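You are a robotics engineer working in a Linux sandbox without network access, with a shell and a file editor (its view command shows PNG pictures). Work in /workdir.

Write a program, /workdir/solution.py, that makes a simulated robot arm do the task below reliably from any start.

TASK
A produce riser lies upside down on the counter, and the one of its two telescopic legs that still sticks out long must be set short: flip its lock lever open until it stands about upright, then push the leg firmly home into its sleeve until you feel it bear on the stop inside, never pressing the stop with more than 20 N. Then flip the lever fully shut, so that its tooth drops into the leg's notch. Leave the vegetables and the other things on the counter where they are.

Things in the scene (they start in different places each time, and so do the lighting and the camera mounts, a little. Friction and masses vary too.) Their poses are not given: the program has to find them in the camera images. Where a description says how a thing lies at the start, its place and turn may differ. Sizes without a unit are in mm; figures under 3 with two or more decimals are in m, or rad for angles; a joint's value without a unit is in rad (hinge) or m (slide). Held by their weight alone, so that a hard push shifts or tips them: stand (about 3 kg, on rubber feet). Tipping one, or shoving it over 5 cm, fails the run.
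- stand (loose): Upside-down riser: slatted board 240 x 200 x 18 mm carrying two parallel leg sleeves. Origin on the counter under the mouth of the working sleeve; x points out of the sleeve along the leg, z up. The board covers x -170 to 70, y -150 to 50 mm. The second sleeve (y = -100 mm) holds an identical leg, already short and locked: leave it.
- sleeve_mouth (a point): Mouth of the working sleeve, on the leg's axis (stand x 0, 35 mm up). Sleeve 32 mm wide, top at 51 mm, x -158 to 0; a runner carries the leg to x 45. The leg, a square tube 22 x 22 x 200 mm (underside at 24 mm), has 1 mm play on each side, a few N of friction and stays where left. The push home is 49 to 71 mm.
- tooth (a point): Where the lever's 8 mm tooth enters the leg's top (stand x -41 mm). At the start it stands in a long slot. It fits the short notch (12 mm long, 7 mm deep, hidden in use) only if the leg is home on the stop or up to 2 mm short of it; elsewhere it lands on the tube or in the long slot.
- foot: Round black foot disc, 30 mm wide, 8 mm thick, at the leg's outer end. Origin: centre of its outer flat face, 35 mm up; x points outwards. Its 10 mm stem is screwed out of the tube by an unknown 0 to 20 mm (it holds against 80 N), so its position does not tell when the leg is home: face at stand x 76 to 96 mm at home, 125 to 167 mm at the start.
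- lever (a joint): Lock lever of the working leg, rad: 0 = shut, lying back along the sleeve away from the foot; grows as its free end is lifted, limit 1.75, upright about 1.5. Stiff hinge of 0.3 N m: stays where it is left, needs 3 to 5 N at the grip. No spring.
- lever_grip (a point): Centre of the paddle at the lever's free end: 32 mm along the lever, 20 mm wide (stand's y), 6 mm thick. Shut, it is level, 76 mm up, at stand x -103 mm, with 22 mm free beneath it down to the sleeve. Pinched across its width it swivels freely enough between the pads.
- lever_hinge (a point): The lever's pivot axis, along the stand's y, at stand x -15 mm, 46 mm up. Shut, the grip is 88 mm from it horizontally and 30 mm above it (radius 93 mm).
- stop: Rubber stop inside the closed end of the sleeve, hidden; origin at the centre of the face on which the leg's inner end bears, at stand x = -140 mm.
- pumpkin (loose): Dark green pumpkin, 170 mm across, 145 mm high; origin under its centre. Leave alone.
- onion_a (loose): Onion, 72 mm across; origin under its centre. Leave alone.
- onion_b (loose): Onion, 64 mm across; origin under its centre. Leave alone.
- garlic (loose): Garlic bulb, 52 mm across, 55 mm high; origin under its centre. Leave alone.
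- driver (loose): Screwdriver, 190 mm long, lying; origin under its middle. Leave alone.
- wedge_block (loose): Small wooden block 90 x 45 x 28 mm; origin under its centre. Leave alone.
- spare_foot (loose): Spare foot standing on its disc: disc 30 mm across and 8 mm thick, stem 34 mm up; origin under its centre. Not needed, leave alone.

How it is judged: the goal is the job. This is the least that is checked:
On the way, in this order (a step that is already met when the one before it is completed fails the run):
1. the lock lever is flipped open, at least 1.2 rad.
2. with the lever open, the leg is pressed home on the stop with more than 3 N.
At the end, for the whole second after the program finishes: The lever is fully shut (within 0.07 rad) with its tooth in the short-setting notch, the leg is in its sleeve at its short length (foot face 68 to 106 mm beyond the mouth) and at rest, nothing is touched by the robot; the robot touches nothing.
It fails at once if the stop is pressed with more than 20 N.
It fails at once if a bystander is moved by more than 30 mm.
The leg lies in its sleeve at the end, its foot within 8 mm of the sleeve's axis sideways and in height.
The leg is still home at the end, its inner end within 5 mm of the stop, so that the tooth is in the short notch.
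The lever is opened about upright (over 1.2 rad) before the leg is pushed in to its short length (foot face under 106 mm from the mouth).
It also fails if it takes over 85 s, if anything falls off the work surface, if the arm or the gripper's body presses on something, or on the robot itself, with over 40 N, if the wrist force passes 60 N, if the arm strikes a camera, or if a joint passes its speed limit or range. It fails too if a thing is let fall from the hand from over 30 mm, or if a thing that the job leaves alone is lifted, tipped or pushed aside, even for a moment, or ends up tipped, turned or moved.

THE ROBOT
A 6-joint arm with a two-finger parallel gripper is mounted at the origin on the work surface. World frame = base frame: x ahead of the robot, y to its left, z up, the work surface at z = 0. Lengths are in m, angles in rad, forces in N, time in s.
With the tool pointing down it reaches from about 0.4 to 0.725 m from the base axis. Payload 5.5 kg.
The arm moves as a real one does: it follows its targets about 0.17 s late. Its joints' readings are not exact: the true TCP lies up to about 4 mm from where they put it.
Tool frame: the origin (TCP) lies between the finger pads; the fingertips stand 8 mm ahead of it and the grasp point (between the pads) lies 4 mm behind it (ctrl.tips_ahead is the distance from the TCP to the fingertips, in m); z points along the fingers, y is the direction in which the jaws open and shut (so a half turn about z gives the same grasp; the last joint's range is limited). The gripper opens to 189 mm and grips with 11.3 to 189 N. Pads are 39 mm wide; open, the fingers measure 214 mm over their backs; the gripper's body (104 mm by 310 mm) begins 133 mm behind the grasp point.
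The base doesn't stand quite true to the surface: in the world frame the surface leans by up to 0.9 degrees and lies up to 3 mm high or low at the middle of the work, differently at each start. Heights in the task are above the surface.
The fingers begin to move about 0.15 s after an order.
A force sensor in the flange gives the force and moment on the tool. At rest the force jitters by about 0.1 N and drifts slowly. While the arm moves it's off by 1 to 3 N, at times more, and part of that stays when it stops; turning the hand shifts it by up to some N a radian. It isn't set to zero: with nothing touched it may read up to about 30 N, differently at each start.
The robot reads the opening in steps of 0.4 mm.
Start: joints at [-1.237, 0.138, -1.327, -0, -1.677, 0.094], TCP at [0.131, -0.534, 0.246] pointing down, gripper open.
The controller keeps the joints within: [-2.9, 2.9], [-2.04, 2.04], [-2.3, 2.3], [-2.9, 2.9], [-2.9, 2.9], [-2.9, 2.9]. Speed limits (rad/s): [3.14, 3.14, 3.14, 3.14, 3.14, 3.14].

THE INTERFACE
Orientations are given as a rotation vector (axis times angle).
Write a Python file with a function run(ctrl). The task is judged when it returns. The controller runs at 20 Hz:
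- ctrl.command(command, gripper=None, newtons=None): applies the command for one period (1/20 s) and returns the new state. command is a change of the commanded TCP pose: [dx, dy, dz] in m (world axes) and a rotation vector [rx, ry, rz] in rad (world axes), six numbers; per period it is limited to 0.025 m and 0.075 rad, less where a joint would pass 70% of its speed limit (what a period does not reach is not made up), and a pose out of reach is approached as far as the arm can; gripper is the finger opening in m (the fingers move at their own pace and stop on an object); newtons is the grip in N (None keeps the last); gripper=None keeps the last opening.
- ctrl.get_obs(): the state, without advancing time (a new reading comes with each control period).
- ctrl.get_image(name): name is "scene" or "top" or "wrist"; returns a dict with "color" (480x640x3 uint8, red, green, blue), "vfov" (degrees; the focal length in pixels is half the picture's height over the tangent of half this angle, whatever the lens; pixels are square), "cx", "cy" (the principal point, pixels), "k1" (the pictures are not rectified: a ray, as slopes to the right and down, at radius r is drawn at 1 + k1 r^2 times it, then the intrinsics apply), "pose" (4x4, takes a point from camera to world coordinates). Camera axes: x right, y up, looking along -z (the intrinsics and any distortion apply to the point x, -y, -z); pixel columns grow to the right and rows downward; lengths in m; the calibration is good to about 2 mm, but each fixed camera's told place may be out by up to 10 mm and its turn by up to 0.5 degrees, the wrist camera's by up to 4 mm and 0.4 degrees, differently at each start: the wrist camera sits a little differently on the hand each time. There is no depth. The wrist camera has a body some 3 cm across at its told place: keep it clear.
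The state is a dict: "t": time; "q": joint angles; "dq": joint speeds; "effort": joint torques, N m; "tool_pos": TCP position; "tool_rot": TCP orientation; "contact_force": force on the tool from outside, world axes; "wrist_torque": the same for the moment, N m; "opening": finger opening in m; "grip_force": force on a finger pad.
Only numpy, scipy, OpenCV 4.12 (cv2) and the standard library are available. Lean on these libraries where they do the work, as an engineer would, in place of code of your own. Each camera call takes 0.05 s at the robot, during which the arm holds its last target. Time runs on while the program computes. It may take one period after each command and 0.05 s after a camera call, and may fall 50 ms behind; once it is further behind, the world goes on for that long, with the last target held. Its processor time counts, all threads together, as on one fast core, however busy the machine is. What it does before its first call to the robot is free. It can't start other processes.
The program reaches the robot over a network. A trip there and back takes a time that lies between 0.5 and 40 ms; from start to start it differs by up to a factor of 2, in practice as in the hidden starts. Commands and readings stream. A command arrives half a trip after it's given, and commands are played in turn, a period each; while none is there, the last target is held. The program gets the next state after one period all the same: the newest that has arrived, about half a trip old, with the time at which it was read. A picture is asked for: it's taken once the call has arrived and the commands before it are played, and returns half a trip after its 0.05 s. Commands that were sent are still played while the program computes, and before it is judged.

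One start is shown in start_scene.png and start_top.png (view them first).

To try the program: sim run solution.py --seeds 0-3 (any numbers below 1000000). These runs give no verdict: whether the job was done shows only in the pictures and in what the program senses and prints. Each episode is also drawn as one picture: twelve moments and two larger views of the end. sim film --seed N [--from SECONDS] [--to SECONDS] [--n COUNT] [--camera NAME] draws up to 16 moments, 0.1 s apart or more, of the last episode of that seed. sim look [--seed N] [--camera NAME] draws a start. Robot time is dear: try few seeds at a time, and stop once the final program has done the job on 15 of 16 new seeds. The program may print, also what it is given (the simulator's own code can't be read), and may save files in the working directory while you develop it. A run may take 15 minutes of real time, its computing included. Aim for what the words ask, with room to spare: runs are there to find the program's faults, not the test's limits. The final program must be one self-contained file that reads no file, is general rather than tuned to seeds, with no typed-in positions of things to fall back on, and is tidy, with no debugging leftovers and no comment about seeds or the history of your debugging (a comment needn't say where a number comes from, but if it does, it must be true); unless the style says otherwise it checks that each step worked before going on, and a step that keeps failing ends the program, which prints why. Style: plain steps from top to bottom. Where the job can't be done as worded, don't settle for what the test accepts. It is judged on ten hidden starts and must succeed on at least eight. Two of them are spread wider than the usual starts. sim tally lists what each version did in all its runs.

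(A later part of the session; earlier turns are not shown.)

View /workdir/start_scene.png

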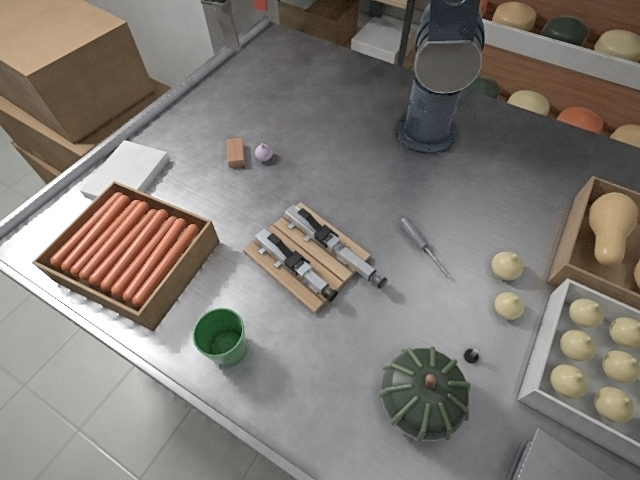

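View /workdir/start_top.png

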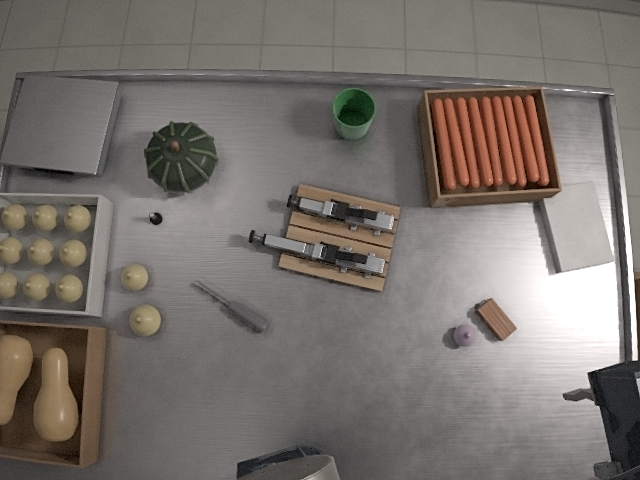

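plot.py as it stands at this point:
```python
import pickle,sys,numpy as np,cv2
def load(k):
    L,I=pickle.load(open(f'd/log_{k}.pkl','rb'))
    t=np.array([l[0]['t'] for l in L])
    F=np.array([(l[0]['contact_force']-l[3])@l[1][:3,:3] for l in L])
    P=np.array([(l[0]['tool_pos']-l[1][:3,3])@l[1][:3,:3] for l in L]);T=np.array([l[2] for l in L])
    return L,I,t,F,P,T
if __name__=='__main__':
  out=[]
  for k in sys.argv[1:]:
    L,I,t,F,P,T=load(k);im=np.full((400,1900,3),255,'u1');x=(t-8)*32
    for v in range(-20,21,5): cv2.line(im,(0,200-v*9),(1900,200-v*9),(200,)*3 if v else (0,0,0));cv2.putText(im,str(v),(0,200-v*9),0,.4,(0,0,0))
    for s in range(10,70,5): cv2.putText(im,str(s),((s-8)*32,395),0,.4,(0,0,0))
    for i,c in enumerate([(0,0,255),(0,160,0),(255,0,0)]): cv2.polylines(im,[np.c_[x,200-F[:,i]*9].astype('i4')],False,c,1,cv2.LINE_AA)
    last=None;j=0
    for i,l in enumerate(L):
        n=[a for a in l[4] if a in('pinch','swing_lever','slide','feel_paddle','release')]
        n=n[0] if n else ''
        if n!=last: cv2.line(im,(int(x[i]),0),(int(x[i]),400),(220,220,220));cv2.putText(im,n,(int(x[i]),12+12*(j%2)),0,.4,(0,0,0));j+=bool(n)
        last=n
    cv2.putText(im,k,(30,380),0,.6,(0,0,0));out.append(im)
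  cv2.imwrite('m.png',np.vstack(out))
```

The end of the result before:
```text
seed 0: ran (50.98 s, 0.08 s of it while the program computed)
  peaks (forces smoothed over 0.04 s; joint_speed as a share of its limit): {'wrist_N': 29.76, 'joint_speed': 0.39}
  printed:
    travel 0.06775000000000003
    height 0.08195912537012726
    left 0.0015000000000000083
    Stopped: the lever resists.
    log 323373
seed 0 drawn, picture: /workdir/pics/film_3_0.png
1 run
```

```bash
cd /workdir; python3 plot.py 323373
```

View /workdir/m.png

View /workdir/pics/film_3_0.png

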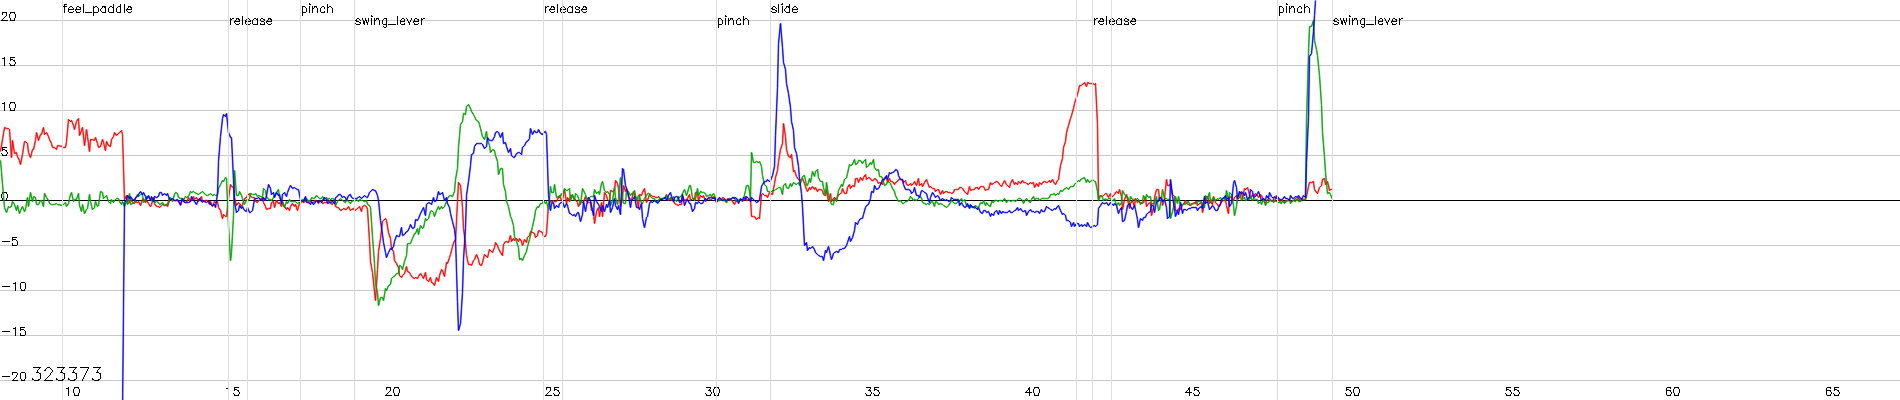

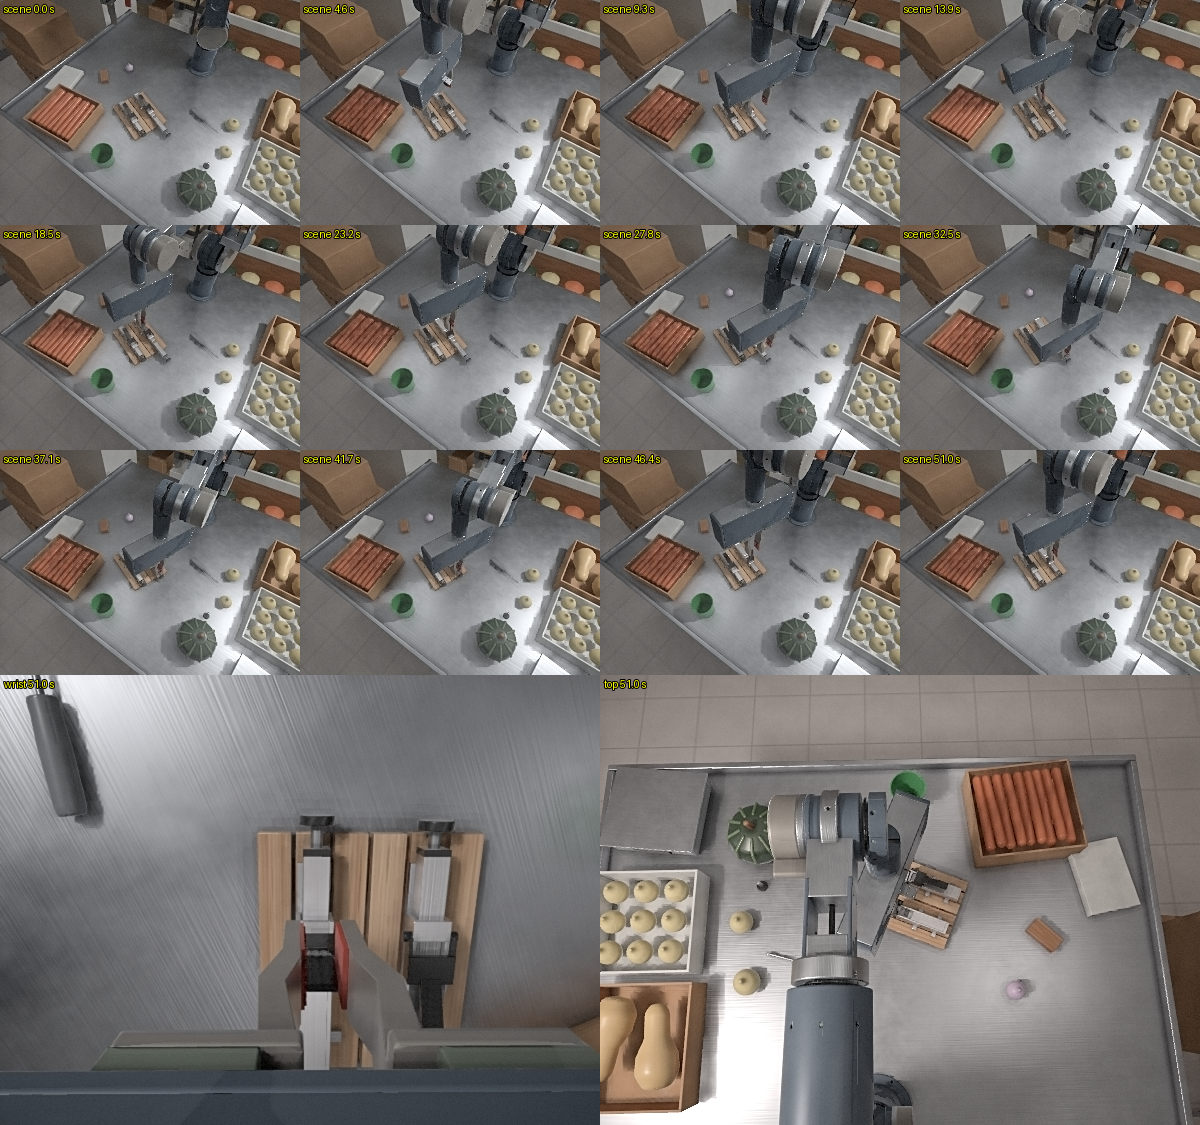

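```bash
cd /workdir; cat > tab.py <<'E'
from plot import *
np.set_printoptions(precision=1,suppress=True,linewidth=200,floatmode='fixed')
L,I,t,F,P,T=load(sys.argv[1]);st=int(sys.argv[2])
for r in sys.argv[3:]:
  a,b=map(float,r.split('-'));print()
  for i in np.where((t>=a)&(t<=b))[0][::st]: print('%.2f'%t[i],T[i]*1e3,P[i]*1e3,F[i],'%.1f %.1f'%(L[i][0]['opening']*1e3,L[i][0]['grip_force']),(L[i][0]['dq']*100))
E
python3 tab.py 323373 2 14.5-15.4 17.4-25.5 30.2-34 40.5-42.5 47.7-50
```

```bash
cd /workdir; sim film --seed 0 --from 18 --to 26 --n 12 --camera wrist
```

```text

14.54 [-103.0    0.0   90.0] [-103.3   -0.1   91.0] [-0.5  0.6 -0.1] 8.1 0.0 [-0.1  0.3 -0.6  0.0  0.9  0.0]
14.64 [-103.0    0.0   89.6] [-103.3   -0.1   90.6] [-0.7  0.5 -0.6] 8.1 0.0 [-0.1  0.3 -0.6 -0.2  0.6 -0.1]
14.74 [-103.0    0.0   89.2] [-103.3   -0.1   90.2] [-0.3  0.6 -0.8] 8.1 0.0 [-0.0  0.3 -0.4 -0.0  0.8 -0.0]
14.84 [-103.0    0.0   88.8] [-103.3   -0.1   90.0] [-0.8  1.3  4.3] 8.1 2.3 [-0.0 -0.0 -0.2  0.0  0.4 -0.0]
14.94 [-103.0    0.0   89.4] [-103.3   -0.1   89.8] [-2.1  2.1  9.0] 8.1 4.8 [-0.1  0.1 -0.1 -0.1  0.3 -0.0]
15.04 [-103.0    0.0   93.8] [-103.3   -0.1   89.8] [-1.9  2.5  9.2] 8.1 4.9 [-0.1  0.0  0.2 -0.1 -0.2  0.1]
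15.14 [-103.0    0.0   93.6] [-103.4    0.1   86.9] [ 0.2 -2.8  7.5] 8.1 4.0 [-0.0 -0.1 -0.2 -0.0 -1.4  0.1]
15.24 [-103.0    0.0   93.6] [-103.6    1.5   86.9] [ 1.5 -5.9  6.9] 8.1 3.8 [-0.1 -0.1 -0.0  0.1 -4.4  0.1]
15.34 [-103.0    0.0   93.6] [-104.0    4.0   87.0] [ 0.2  3.3 -0.3] 16.2 0.8 [-0.1 -0.0  1.5  0.1 -5.6  0.2]

17.44 [-103.0    0.0   72.0] [-103.0   -0.1   72.4] [-0.2  0.1 -0.2] 40.1 0.0 [-0.0  0.1  0.2  0.1  0.0 -0.0]
17.54 [-103.0    0.0   72.0] [-103.0   -0.1   72.4] [-0.2  0.2  0.4] 39.8 0.0 [ 0.2  0.2 -0.0  0.2  0.1 -0.4]
17.64 [-103.0    0.0   72.0] [-103.0   -0.1   72.4] [-0.3 -0.1 -0.2] 33.1 0.0 [-0.0 -0.1  0.0 -0.0  0.2  0.2]
17.74 [-103.0    0.0   72.0] [-103.0   -0.0   72.4] [-0.3  0.3 -0.2] 32.0 0.0 [-0.1  0.1  0.2  0.1  0.1 -0.1]
17.84 [-103.0    0.0   72.0] [-103.0   -0.0   72.4] [-0.0  0.2 -0.3] 32.0 0.0 [-0.1  0.0  0.0  0.1  0.0 -0.1]
17.94 [-103.0    0.0   72.0] [-103.1   -0.0   72.4] [-0.3  0.2 -0.2] 31.0 0.0 [ 0.0 -0.1 -0.2 -0.1 -0.1 -0.2]
18.04 [-103.0    0.0   72.0] [-103.0   -0.0   72.4] [-0.1  0.2 -0.3] 29.2 0.0 [-0.1  0.1 -0.1  0.1  0.2 -0.3]
18.14 [-103.0    0.0   72.0] [-103.0   -0.0   72.4] [-0.3  0.1  0.2] 27.1 0.0 [ 0.1  0.1 -0.1 -0.2  0.0 -0.2]
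18.24 [-103.0    0.0   72.0] [-103.0   -0.0   72.4] [-0.3  0.1 -0.4] 25.0 0.0 [-0.1 -0.2  0.1  0.2 -0.1 -0.1]
18.34 [-103.0    0.0   72.0] [-103.0   -0.0   72.4] [-0.4  0.1 -0.3] 22.9 0.0 [-0.1  0.0  0.2  0.1  0.1 -0.2]
18.44 [-103.0    0.0   72.0] [-103.1   -0.0   72.4] [-0.1  0.0 -0.4] 20.4 0.0 [-0.0  0.2  0.1  0.0 -0.0 -0.0]
18.54 [-103.0    0.0   72.0] [-103.0   -0.2   72.4] [-0.8 -0.2  0.3] 20.1 12.0 [ 0.0  0.2  0.0  0.1 -0.0  0.0]
18.64 [-103.0    0.0   72.0] [-103.0   -0.2   72.4] [-1.2  0.1  0.6] 20.1 12.0 [-0.1  0.0 -0.2  0.0  0.0 -0.1]
18.74 [-103.0    0.0   72.0] [-103.0   -0.2   72.4] [-1.0 -0.1  0.4] 20.1 12.0 [-0.1  0.1  0.1  0.0  0.1  0.0]
18.84 [-103.0    0.0   72.0] [-103.0   -0.2   72.4] [-1.0  0.1 -0.0] 20.1 12.0 [-0.2  0.0  0.1  0.1  0.1  0.1]
18.94 [-103.0    0.0   72.0] [-103.0   -0.2   72.4] [-1.2 -0.4  0.6] 20.1 12.0 [-0.2 -0.2  0.1  0.2 -0.0 -0.0]
19.04 [-103.0    0.0   72.0] [-103.0   -0.2   72.4] [-1.0 -0.1  0.1] 20.1 12.0 [ 0.2 -0.1  0.0 -0.1 -0.1 -0.2]
19.14 [-103.0    0.0   72.0] [-103.0   -0.2   72.4] [-1.1  0.0  0.2] 20.1 12.0 [-0.2  0.1  0.1  0.2  0.1  0.0]
19.24 [-102.9    0.0   72.3] [-103.0   -0.2   72.4] [-0.8  0.1  0.4] 20.1 12.0 [-0.2 -0.1  0.1 -0.1  0.1 -0.0]
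19.34 [-102.7    0.0   72.8] [-103.0   -0.2   72.4] [-0.7 -0.1  0.3] 20.1 12.0 [-0.3 -0.0 -0.1  0.1 -0.2  0.0]
19.44 [-102.5    0.0   73.5] [-103.0   -0.2   72.4] [-0.8 -0.1  0.3] 20.1 12.0 [ 0.1 -0.0 -0.1  0.0 -0.1 -0.0]
19.54 [-102.1    0.0   74.4] [-103.0   -0.2   72.4] [-4.5 -0.6  0.8] 20.1 12.0 [ 0.4  0.0  0.0 -0.1 -0.1 -0.1]
19.64 [-101.8    0.0   75.6] [-102.9   -0.0   72.4] [-8.1 -4.1  1.1] 20.1 12.0 [ 0.2 -0.1  0.2 -0.0 -0.4  0.1]
19.74 [-101.4   -0.0   77.0] [-102.8    0.2   72.5] [-11.2  -9.3   1.1] 20.1 12.0 [ 0.4 -0.0  0.1  0.4 -0.9  1.3]
19.84 [-101.0   -0.2   78.6] [-102.5    0.7   72.5] [ -5.7 -11.7  -0.1] 20.1 12.0 [ 0.7  0.0  0.1  0.2 -1.6  0.9]
19.94 [-100.4   -0.5   80.3] [-102.1    1.5   72.9] [ -2.4 -10.8  -3.8] 20.1 12.0 [ 1.2 -0.0  2.0 -0.1 -3.3  0.8]
20.04 [-99.6  -0.8  82.1] [-101.6    1.8   74.1] [-2.1 -9.8 -5.8] 20.1 12.0 [ 1.2  0.0  2.8  0.1 -4.1  1.0]
20.14 [-98.6  -1.1  84.1] [-101.0    1.8   75.6] [-3.6 -9.5 -5.8] 20.1 12.0 [ 1.3 -0.0  3.5  0.0 -4.2  1.5]
20.24 [-97.5  -1.3  86.2] [-100.2    1.8   77.3] [-5.4 -8.7 -5.6] 20.1 12.0 [ 1.5  0.1  3.9 -0.2 -4.3  1.6]
20.34 [-96.3  -1.6  88.4] [-99.3   1.8  79.2] [-6.8 -8.5 -4.7] 20.1 12.0 [ 1.7  0.0  3.8 -0.2 -4.3  2.0]
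20.44 [-95.0  -1.8  90.7] [-98.3   1.7  81.1] [-7.5 -8.1 -4.0] 20.1 12.0 [ 1.8 -0.0  3.9 -0.2 -4.9  2.3]
20.54 [-93.6  -2.0  93.1] [-97.1   1.7  83.1] [-8.7 -7.4 -3.0] 20.1 12.0 [ 2.3 -0.1  3.9  0.1 -4.9  2.6]
20.64 [-92.0  -2.1  95.6] [-95.8   1.7  85.4] [-8.2 -6.8 -3.9] 20.1 12.0 [ 2.8 -0.7  4.3 -0.2 -5.2  2.7]
20.74 [-90.3  -2.3  98.1] [-94.3   1.6  87.8] [-8.0 -4.8 -3.5] 20.1 12.0 [ 3.0 -0.5  4.6  0.2 -5.2  3.2]
20.84 [-88.4  -2.4 100.7] [-92.7   1.6  90.2] [-8.3 -4.8 -2.8] 20.1 12.0 [ 3.2 -0.4  4.7 -0.0 -5.2  3.3]
20.94 [-86.4  -2.5 103.2] [-90.9   1.6  92.7] [-8.7 -3.8 -3.1] 20.1 12.0 [ 3.6 -0.5  4.8  0.2 -5.5  3.4]
21.04 [-84.2  -2.6 105.8] [-89.0   1.5  95.2] [-8.8 -3.2 -2.3] 20.1 12.0 [ 3.7 -0.4  4.9 -0.0 -5.4  4.0]
21.14 [-81.9  -2.7 108.3] [-86.9   1.5  97.8] [-8.2 -2.8 -1.5] 20.1 12.0 [ 4.1 -0.3  5.0 -0.1 -5.6  4.0]
21.24 [-79.5  -2.7 110.8] [-84.7   1.5 100.3] [-8.7 -3.0 -0.9] 20.1 12.0 [ 4.3 -0.4  4.9 -0.2 -5.5  4.3]
21.34 [-76.9  -2.8 113.3] [-82.4   1.5 102.8] [-8.9 -2.3 -0.5] 20.1 12.0 [ 4.7 -0.2  4.8  0.1 -5.2  4.7]
21.44 [-74.1  -2.8 115.6] [-79.9   1.4 105.3] [-8.7 -1.3 -0.4] 20.1 12.0 [ 4.9  0.1  5.0 -0.1 -4.9  4.9]
21.54 [-71.3  -2.8 118.0] [-77.2   1.4 107.7] [-9.3 -1.4  0.2] 20.1 12.0 [ 5.2  0.1  4.9 -0.1 -5.1  5.3]
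21.64 [-68.3  -2.8 120.2] [-74.5   1.4 110.1] [-8.6 -1.2 -0.0] 20.1 12.0 [ 5.3 -0.1  4.9  0.0 -4.8  5.7]
21.74 [-65.3  -2.8 122.3] [-71.6   1.4 112.4] [-8.4 -1.0  0.6] 20.1 12.0 [ 5.8  0.1  4.6  0.0 -4.8  5.5]
21.84 [-62.1  -2.8 124.2] [-68.5   1.4 114.7] [-7.8 -0.9  0.8] 20.1 12.0 [ 5.9  0.2  4.6 -0.1 -4.4  5.8]
21.94 [-58.8  -2.8 126.1] [-65.3   1.3 117.0] [-6.9 -0.1  0.3] 20.1 12.0 [ 6.1 -0.1  4.4  0.1 -3.9  6.1]
22.04 [-55.5  -2.8 127.8] [-62.1   1.3 119.1] [-6.3  0.5 -0.9] 20.1 12.0 [ 6.4 -0.0  4.3  0.1 -3.7  6.3]
22.14 [-52.1  -2.8 129.3] [-58.7   1.3 121.2] [-5.2  0.3 -2.4] 20.1 12.0 [ 6.4  0.1  4.1  0.2 -3.6  6.4]
22.24 [-48.7  -2.8 130.6] [-55.2   1.3 123.3] [-4.5  2.3 -4.2] 20.1 12.0 [ 6.5  0.1  4.3  0.1 -3.6  6.8]
22.34 [-45.2  -2.8 131.8] [-51.3   1.0 125.9] [  2.0   5.9 -14.4] 20.1 12.0 [ 7.2  1.1  6.2 -0.0 -4.9  7.2]
22.44 [-41.7  -2.7 132.5] [-47.7   1.0 128.0] [ -0.8   8.8 -10.3] 19.7 12.0 [ 6.8  1.0  4.6 -0.1 -3.3  6.4]
22.54 [-38.1  -2.5 133.1] [-44.2   0.9 129.5] [-4.8  9.5 -3.1] 19.7 12.0 [ 6.3  1.0  3.7  0.0 -2.3  6.7]
22.64 [-34.7  -2.2 133.8] [-40.8   0.9 130.7] [-7.2 10.6  2.1] 19.7 12.0 [ 6.5  0.9  3.2 -0.2 -2.0  6.6]
22.74 [-31.3  -2.0 134.4] [-37.3   0.9 131.7] [-7.2  9.9  5.0] 19.7 12.0 [ 6.5  1.1  3.0 -0.1 -1.3  6.4]
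22.84 [-28.0  -1.7 135.0] [-33.9   1.0 132.5] [-6.6  9.2  6.0] 19.7 12.0 [ 6.5  1.1  2.7 -0.1 -1.0  6.6]
22.94 [-24.8  -1.5 135.5] [-30.5   1.0 133.2] [-6.7  8.7  6.3] 19.7 12.0 [ 6.4  1.2  2.5 -0.1 -0.8  6.3]
23.04 [-21.7  -1.3 135.9] [-27.1   1.1 133.8] [-7.3  7.5  6.2] 19.7 12.0 [ 6.2  1.2  2.4  0.1 -0.8  6.1]
23.14 [-18.6  -1.1 136.2] [-23.9   1.1 134.4] [-6.1  6.8  5.7] 19.7 12.0 [ 6.0  1.2  2.1  0.1 -0.5  5.9]
23.24 [-15.7  -0.9 136.3] [-20.7   1.1 134.8] [-6.4  6.7  6.9] 19.7 12.0 [ 5.8  1.4  2.1  0.1 -0.3  5.9]
23.34 [-12.9  -0.7 136.4] [-17.6   1.2 135.0] [-5.6  5.3  6.6] 19.7 12.0 [ 5.5  1.4  2.1 -0.1 -0.0  5.5]
23.44 [-10.2  -0.6 136.4] [-14.7   1.2 135.2] [-5.3  5.5  7.0] 19.7 12.0 [ 5.2  1.5  1.8 -0.0 -0.2  5.3]
23.54 [ -7.7  -0.5 136.3] [-11.9   1.2 135.4] [-5.1  4.3  7.6] 19.7 12.0 [4.8 1.5 1.8 0.2 0.0 5.2]
23.64 [ -5.3  -0.4 136.3] [ -9.3   1.3 135.4] [-5.9  3.5  7.0] 19.7 12.0 [ 4.7  1.3  1.5 -0.1  0.2  4.7]
23.74 [ -3.1  -0.3 136.1] [ -6.8   1.3 135.4] [-5.0  1.7  6.3] 19.7 12.0 [ 4.5  1.4  1.5 -0.2 -0.1  4.3]
23.84 [ -1.1  -0.3 135.9] [ -4.5   1.4 135.3] [-4.6 -0.2  6.0] 19.7 12.0 [ 4.0  1.5  1.3 -0.1  0.1  4.1]
23.94 [  0.7  -0.3 135.7] [ -2.4   1.5 135.3] [-3.9 -1.9  5.7] 19.7 12.0 [ 3.6  1.4  1.4 -0.0 -0.1  3.6]
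24.04 [  2.3  -0.3 135.5] [ -0.5   1.5 135.2] [-4.3 -2.8  4.7] 19.7 12.0 [ 3.2  1.4  1.2 -0.0  0.1  3.2]
24.14 [  3.7  -0.3 135.3] [  1.2   1.6 135.0] [-4.3 -4.6  5.2] 19.7 12.0 [3.0 1.2 1.0 0.0 0.0 3.1]
24.24 [  4.9  -0.4 135.1] [  2.6   1.7 134.9] [-4.3 -6.6  5.3] 19.7 12.0 [ 2.4  1.3  1.1  0.0 -0.1  2.4]
24.34 [  5.9  -0.6 134.9] [  3.9   1.7 134.8] [-5.0 -6.7  5.9] 19.7 12.0 [ 2.0  1.2  1.1 -0.1  0.0  2.1]
24.44 [  6.7  -0.7 134.8] [  5.0   1.7 134.6] [-4.7 -5.7  6.5] 19.7 12.0 [ 1.7  1.1  0.8 -0.1  0.2  1.9]
24.54 [  7.2  -0.9 134.8] [  5.8   1.7 134.5] [-3.9 -4.3  6.9] 19.7 12.0 [1.2 0.9 0.6 0.1 0.1 1.6]
24.64 [  7.5  -0.9 134.8] [  6.5   1.6 134.4] [-3.6 -3.0  7.3] 19.7 12.0 [ 0.8  0.8  0.8 -0.0 -0.0  0.9]
24.74 [  7.5  -1.0 134.9] [  6.9   1.6 134.4] [-4.2 -1.2  7.5] 19.7 12.0 [ 0.4  0.5  0.6 -0.1 -0.1  0.7]
24.84 [  7.5  -1.0 134.9] [  7.1   1.5 134.3] [-3.4 -0.8  7.9] 19.7 12.0 [ 0.2  0.1  0.1 -0.0  0.2  0.1]
24.94 [  7.5  -1.0 134.9] [  7.2   1.5 134.3] [-3.7 -0.4  7.2] 19.7 12.0 [-0.0  0.1  0.1  0.0 -0.2  0.2]
25.04 [  7.5  -1.0 134.9] [  7.2   1.5 134.3] [-4.0 -0.3  7.6] 19.7 12.0 [-0.2 -0.1  0.0  0.0 -0.1 -0.2]
25.14 [  7.5  -1.0 134.9] [  7.2   1.5 134.3] [-0.5 -1.0  0.6] 20.1 0.0 [ 0.6  0.3 -0.5  0.5 -0.5  0.2]
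25.24 [  7.5  -1.0 134.9] [  7.4   1.7 134.0] [-0.3  0.9 -0.4] 35.9 0.0 [ 0.0  0.4 -0.1  0.0  0.1  1.3]
25.34 [  7.5  -1.0 134.9] [  7.5   1.6 134.0] [-0.2  1.7 -0.9] 39.4 0.0 [-0.0  0.3  1.6 -0.1  0.2  0.6]
25.44 [  7.5  -1.0 134.9] [  7.9   0.5 134.6] [ 0.3  0.4 -0.8] 39.8 0.0 [0.2 0.2 0.9 0.2 0.8 0.1]

30.24 [111.8   0.0  39.0] [111.4  -0.2  39.5] [0.0 0.4 0.2] 40.1 0.0 [-0.1  0.0 -0.1 -0.2  0.0 -0.0]
30.34 [111.8   0.0  39.0] [111.4  -0.2  39.5] [0.2 0.5 0.3] 40.1 0.0 [ 0.0 -0.1 -0.2 -0.2  0.1  0.2]
30.44 [111.8   0.0  39.0] [111.4  -0.2  39.5] [-0.0 -0.1  0.2] 40.1 0.0 [-0.1  0.1 -0.3  0.1  0.0  0.1]
30.54 [111.8   0.0  39.0] [111.4  -0.2  39.5] [-0.0  0.0  0.1] 39.8 0.0 [ 0.0 -0.0  0.1 -0.1  0.1 -0.5]
30.64 [111.8   0.0  39.0] [111.4  -0.2  39.5] [ 0.1 -0.1  0.0] 34.8 0.0 [-0.1  0.2 -0.0 -0.1 -0.2  0.1]
30.74 [111.8   0.0  39.0] [111.4  -0.2  39.5] [0.0 0.2 0.1] 34.1 0.0 [-0.1  0.1  0.0  0.1  0.1 -0.1]
30.84 [111.8   0.0  39.0] [111.4  -0.2  39.5] [ 0.1 -0.1  0.0] 34.1 0.0 [-0.1 -0.0  0.2 -0.0 -0.1  0.1]
30.94 [111.8   0.0  39.0] [111.4  -0.2  39.5] [-0.5  0.2  0.2] 33.1 0.0 [ 0.0  0.0 -0.1 -0.1  0.0 -0.2]
31.04 [111.8   0.0  39.0] [111.4  -0.2  39.5] [-0.2  0.1  0.1] 31.0 0.0 [-0.1  0.0 -0.0 -0.1  0.1 -0.2]
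31.14 [111.8   0.0  39.0] [111.4  -0.2  39.5] [0.1 0.1 0.2] 28.9 0.0 [-0.2  0.0  0.1  0.0 -0.1 -0.1]
31.24 [111.8   0.0  39.0] [111.4  -0.2  39.5] [-0.1  0.0  0.2] 26.8 0.2 [-0.3  0.1  0.1  0.3 -0.1 -0.2]
31.34 [111.8   0.0  39.0] [111.4  -0.2  39.5] [-0.1  1.6  0.3] 24.6 0.6 [-0.1 -0.1  0.1 -0.0 -0.0 -0.4]
31.44 [111.8   0.0  39.0] [111.4  -0.2  39.5] [ 0.1  0.2 -0.2] 22.5 5.4 [-0.1 -0.0  0.2  0.1 -0.6  0.2]
31.54 [111.8   0.0  39.0] [111.7   0.0  39.4] [-1.8  4.2  0.1] 21.8 39.6 [ 0.0  0.3  0.1  0.1 -0.1 -0.0]
31.64 [111.8   0.1  39.0] [111.7   0.0  39.4] [-2.2  4.3 -0.3] 21.8 39.6 [ 0.2  0.0  0.1  0.1 -0.1 -0.1]
31.74 [111.8   0.2  39.0] [111.7   0.0  39.4] [-2.0  4.2  0.0] 21.8 39.6 [ 0.0 -0.0 -0.1 -0.0 -0.2  0.0]
31.84 [111.8   0.3  39.0] [111.6   0.3  39.2] [0.7 2.7 1.7] 21.8 39.6 [ 0.4 -0.2 -0.3 -0.2 -0.1 -0.0]
31.94 [111.8   0.3  39.0] [111.6   0.4  39.1] [0.5 1.5 2.0] 21.8 39.6 [ 0.2 -0.1 -0.1 -0.1 -0.1  0.1]
32.04 [111.8   0.3  39.0] [111.6   0.5  39.1] [0.8 1.0 2.1] 21.8 39.6 [-0.0 -0.1 -0.1  0.0 -0.1  0.0]
32.14 [111.2   0.3  39.0] [111.6   0.5  39.1] [0.6 1.0 2.7] 21.8 39.6 [ 0.2  0.2 -0.0  0.1 -0.1  0.1]
32.24 [110.0   0.3  39.0] [111.6   0.6  38.9] [2.5 1.2 7.2] 21.8 39.6 [-0.1 -0.1 -0.7 -0.1  1.0  0.2]
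32.34 [108.8   0.3  39.2] [111.6   0.6  38.8] [ 4.3  1.4 17.4] 21.8 39.6 [ 0.2 -0.0 -0.4 -0.1  0.4 -1.5]
32.44 [107.6   0.3  39.5] [111.6   0.6  38.8] [ 6.3  0.6 16.9] 21.8 39.6 [ 0.2 -1.2 -1.3  0.1  0.6 -1.5]
32.54 [106.3   0.3  39.9] [111.1   0.9  38.8] [ 7.1  1.8 14.5] 21.8 39.6 [-1.3 -1.5 -1.4  0.0 -0.2 -2.0]
32.64 [105.1   0.3  40.3] [110.0   1.0  38.9] [ 4.9  1.3 11.9] 21.8 39.6 [-1.9 -1.4 -1.6 -0.2  0.0 -1.9]
32.74 [103.9   0.3  40.6] [108.8   1.0  39.0] [5.1 1.5 8.7] 21.8 39.6 [-1.9 -1.4 -1.6 -0.0 -0.1 -1.9]
32.84 [102.7   0.3  40.9] [107.5   1.1  39.0] [3.3 1.8 5.9] 21.8 39.6 [-2.0 -1.6 -1.6  0.0  0.1 -1.7]
32.94 [101.5   0.3  41.0] [106.2   1.1  39.1] [2.3 1.9 3.8] 21.8 39.6 [-2.0 -1.6 -1.6  0.1 -0.0 -1.9]
33.04 [100.3   0.4  41.1] [104.6   0.9  39.4] [2.3 2.2 0.7] 21.8 39.6 [-3.2 -2.5 -1.7 -0.0 -0.1 -1.9]
33.14 [99.1  0.4 41.1] [102.6   0.6  39.8] [ 1.8  2.7 -5.1] 21.8 39.6 [-3.4 -2.2 -2.3 -0.1 -0.1 -2.0]
33.24 [97.9  0.4 41.1] [100.5   0.7  40.2] [ 0.9  1.6 -5.7] 21.8 39.5 [-2.9 -2.2 -1.5 -0.1 -0.7 -1.8]
33.34 [96.7  0.4 41.0] [98.8  0.5 40.7] [ 1.1  2.0 -5.4] 21.8 39.5 [-2.4 -2.0 -1.5  0.0 -0.3 -1.8]
33.44 [95.5  0.4 40.9] [97.3  0.5 41.0] [ 1.1  2.6 -5.5] 21.8 39.5 [-2.0 -1.8 -1.7 -0.1 -0.0 -1.5]
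33.54 [94.3  0.5 40.8] [96.0  0.5 41.1] [ 0.9  3.3 -6.0] 21.8 39.5 [-2.2 -1.4 -1.6 -0.0 -0.0 -2.1]
33.64 [93.1  0.5 40.6] [94.7  0.6 41.1] [ 1.2  2.0 -6.3] 21.8 39.5 [-1.8 -1.3 -1.7 -0.1 -0.1 -1.9]
33.74 [91.9  0.5 40.5] [93.4  0.7 41.1] [ 0.6  1.4 -6.7] 21.8 39.5 [-1.8 -1.4 -1.5  0.1  0.0 -2.1]
33.84 [90.7  0.6 40.3] [92.1  0.9 41.0] [ 1.2  1.9 -5.9] 21.8 39.6 [-1.6 -1.4 -1.9 -0.3  0.4 -0.8]
33.94 [89.5  0.6 40.2] [90.8  1.1 40.9] [ 0.7 -0.2 -6.1] 21.8 39.6 [-1.8 -1.2 -1.7  0.1 -0.6 -2.4]

40.54 [45.1  1.4 39.4] [45.2  1.3 39.9] [ 1.7  0.2 -1.0] 21.8 39.7 [-0.3 -0.1 -0.2 -0.1  0.0 -0.3]
40.64 [45.0  1.4 39.4] [45.0  1.3 39.9] [ 2.1  0.1 -1.3] 21.8 39.7 [-0.3 -0.2 -0.3  0.1  0.2 -0.4]
40.74 [44.8  1.4 39.4] [44.9  1.3 39.9] [ 1.9  0.1 -0.8] 21.8 39.7 [-0.3  0.0 -0.3 -0.2 -0.1 -0.3]
40.84 [44.7  1.4 39.4] [44.7  1.3 39.9] [ 2.0  0.7 -1.1] 21.8 39.7 [-0.1 -0.3 -0.2 -0.2  0.3 -0.3]
40.94 [44.5  1.4 39.4] [44.6  1.3 39.9] [ 1.9  0.7 -1.0] 21.8 39.7 [-0.5  0.1 -0.1 -0.0  0.2 -0.3]
41.04 [44.4  1.4 39.4] [44.4  1.3 39.9] [ 2.2  0.7 -0.7] 21.8 39.7 [-0.2 -0.1 -0.1  0.0  0.1 -0.4]
41.14 [44.2  1.4 39.4] [44.4  1.3 39.9] [ 3.8  1.1 -1.2] 21.8 39.7 [ 0.0 -0.1 -0.1  0.1  0.2 -0.4]
41.24 [44.1  1.4 39.4] [44.3  1.3 39.9] [ 5.8  1.2 -1.5] 21.8 39.7 [-0.0 -0.1 -0.0  0.2 -0.1 -0.1]
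41.34 [43.9  1.4 39.4] [44.3  1.2 39.9] [ 7.4  1.3 -2.3] 21.8 39.7 [-0.1  0.0 -0.1  0.1  0.0 -0.2]
41.44 [43.8  1.4 39.4] [44.3  1.2 39.9] [ 9.1  1.5 -2.5] 21.8 39.7 [-0.1 -0.3 -0.1  0.1  0.3 -0.0]
41.54 [43.6  1.4 39.4] [44.3  1.1 39.9] [10.2  1.5 -2.5] 21.8 39.7 [-0.2 -0.2 -0.1  0.1  0.2 -0.2]
41.64 [43.5  1.4 39.3] [44.3  1.1 39.9] [11.4  1.9 -2.6] 21.8 39.7 [-0.2 -0.1 -0.2 -0.0  0.4 -0.1]
41.74 [43.5  1.4 39.3] [44.3  1.1 39.9] [12.7  2.1 -2.9] 21.8 39.7 [ 0.1 -0.1  0.0  0.1 -0.1 -0.0]
41.84 [43.5  1.4 39.3] [44.3  1.0 39.9] [12.9  2.3 -2.9] 21.8 39.7 [ 0.1 -0.0 -0.2  0.2  0.1  0.1]
41.94 [43.5  1.4 39.3] [44.3  1.1 39.9] [12.7  1.9 -2.9] 21.8 39.7 [ 0.0  0.1  0.2  0.1 -0.0 -0.1]
42.04 [43.5  1.4 39.3] [44.3  1.0 39.9] [13.0  2.0 -3.0] 21.8 39.7 [-0.0  0.0 -0.0  0.0  0.1  0.0]
42.14 [43.5  1.4 39.3] [44.3  1.1 39.9] [12.9  2.3 -2.9] 21.8 39.7 [-0.1  0.2  0.0  0.0 -0.0 -0.2]
42.24 [43.5  1.4 39.3] [44.3  1.0 39.9] [13.0  2.1 -3.0] 21.8 39.7 [-0.1 -0.1 -0.2 -0.1  0.1 -0.0]
42.34 [43.5  1.4 39.3] [43.8  0.9 39.9] [ 0.2 -0.1 -0.9] 30.3 0.0 [-1.0  0.2  0.1  0.0  0.1  0.2]
42.44 [43.5  1.4 39.3] [43.5  0.8 39.9] [ 0.4  0.3 -0.2] 38.7 0.0 [-0.4 -0.0 -0.0  0.1  0.1 -0.1]

47.73 [  7.5  -1.0 134.9] [  7.6  -1.0 135.4] [-0.2 -0.1  0.4] 40.1 0.0 [-0.1  0.0  0.1 -0.1  0.0  0.0]
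47.83 [  7.5  -1.0 134.9] [  7.6  -1.0 135.3] [-0.1 -0.1  0.3] 40.1 0.0 [ 0.0  0.0  0.1 -0.0  0.1  0.1]
47.93 [  7.5  -1.0 134.9] [  7.6  -1.0 135.3] [ 0.2 -0.3  0.3] 40.1 0.0 [-0.1 -0.1 -0.0  0.2  0.0 -0.1]
48.03 [  7.5  -1.0 134.9] [  7.6  -1.0 135.3] [-0.1 -0.4  0.1] 40.1 0.0 [ 0.1  0.1 -0.0  0.2 -0.0 -0.1]
48.13 [  7.5  -1.0 134.9] [  7.6  -1.0 135.3] [-0.2 -0.4  0.4] 34.8 0.0 [ 0.2 -0.0  0.1 -0.1 -0.2  0.1]
48.23 [  7.5  -1.0 134.9] [  7.6  -1.0 135.3] [-0.0 -0.1  0.2] 32.4 0.0 [-0.2 -0.1 -0.0 -0.0  0.1  0.1]
48.33 [  7.5  -1.0 134.9] [  7.6  -1.0 135.3] [-0.2 -0.4  0.6] 32.0 0.0 [-0.1 -0.1 -0.1 -0.1 -0.1 -0.1]
48.43 [  7.5  -1.0 134.9] [  7.6  -1.0 135.3] [-0.1 -0.0  0.2] 31.7 0.0 [ 0.1 -0.0 -0.1  0.2  0.1 -0.1]
48.53 [  7.5  -1.0 134.9] [  7.6  -1.0 135.3] [-0.0  0.1  0.3] 30.3 0.0 [ 0.1 -0.1 -0.0 -0.2  0.1  0.0]
48.63 [  7.5  -1.0 134.9] [  7.6  -1.0 135.3] [-0.1 -0.2  0.2] 28.2 0.0 [ 0.0 -0.2 -0.0 -0.1  0.0 -0.3]
48.73 [  7.5  -1.0 134.9] [  7.6  -1.0 135.3] [0.0 0.0 0.5] 26.0 0.0 [ 0.1  0.1  0.2  0.0  0.2 -0.4]
48.83 [  7.5  -1.0 134.9] [  7.6  -0.9 135.3] [0.4 8.7 4.2] 23.9 4.6 [ 0.2 -0.1  0.0  0.4 -0.7 -0.1]
48.93 [  7.5  -0.9 134.9] [  7.6  -0.5 135.1] [ 1.9 19.3 15.9] 21.8 10.3 [ 0.3  0.0 -0.1  0.1 -0.5 -0.0]
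49.03 [  7.5  -0.5 134.9] [  7.6  -0.3 135.1] [ 2.0 20.0 18.7] 19.7 14.2 [ 0.2 -0.0 -0.4  0.1  0.1 -0.2]
49.13 [  7.5  -0.1 134.9] [  7.6  -0.2 135.0] [ 0.8 16.7 23.9] 19.7 12.0 [ 0.2 -0.2 -0.0 -0.1  0.2  0.1]
49.23 [  7.5   0.3 134.9] [  7.6  -0.1 134.9] [ 1.4 13.9 26.8] 19.7 12.0 [ 0.4 -0.1 -0.5  0.0  0.1  0.2]
49.33 [  7.5   0.7 134.9] [  7.7   0.2 134.6] [ 2.3  7.5 25.4] 19.7 12.0 [ 0.0 -0.1 -0.6  0.0 -0.1  0.2]
49.43 [  7.5   0.9 134.9] [  7.7   0.3 134.5] [ 1.7  3.0 26.1] 19.7 12.0 [ 0.3 -0.6 -0.4  0.1 -0.0  0.1]
49.53 [  7.5   1.0 134.9] [  7.7   0.4 134.5] [ 1.1  0.8 23.9] 19.7 12.0 [ 0.0 -0.5 -0.7 -0.1  0.4  0.2]
49.63 [  7.5   1.0 134.9] [  7.7   0.4 134.5] [ 1.2  0.0 23.2] 19.7 12.0 [-0.1 -0.2 -0.2 -0.1  0.0  0.0]
```

```text
picture: /workdir/pics/part_0_0.png
```

View /workdir/pics/part_0_0.png

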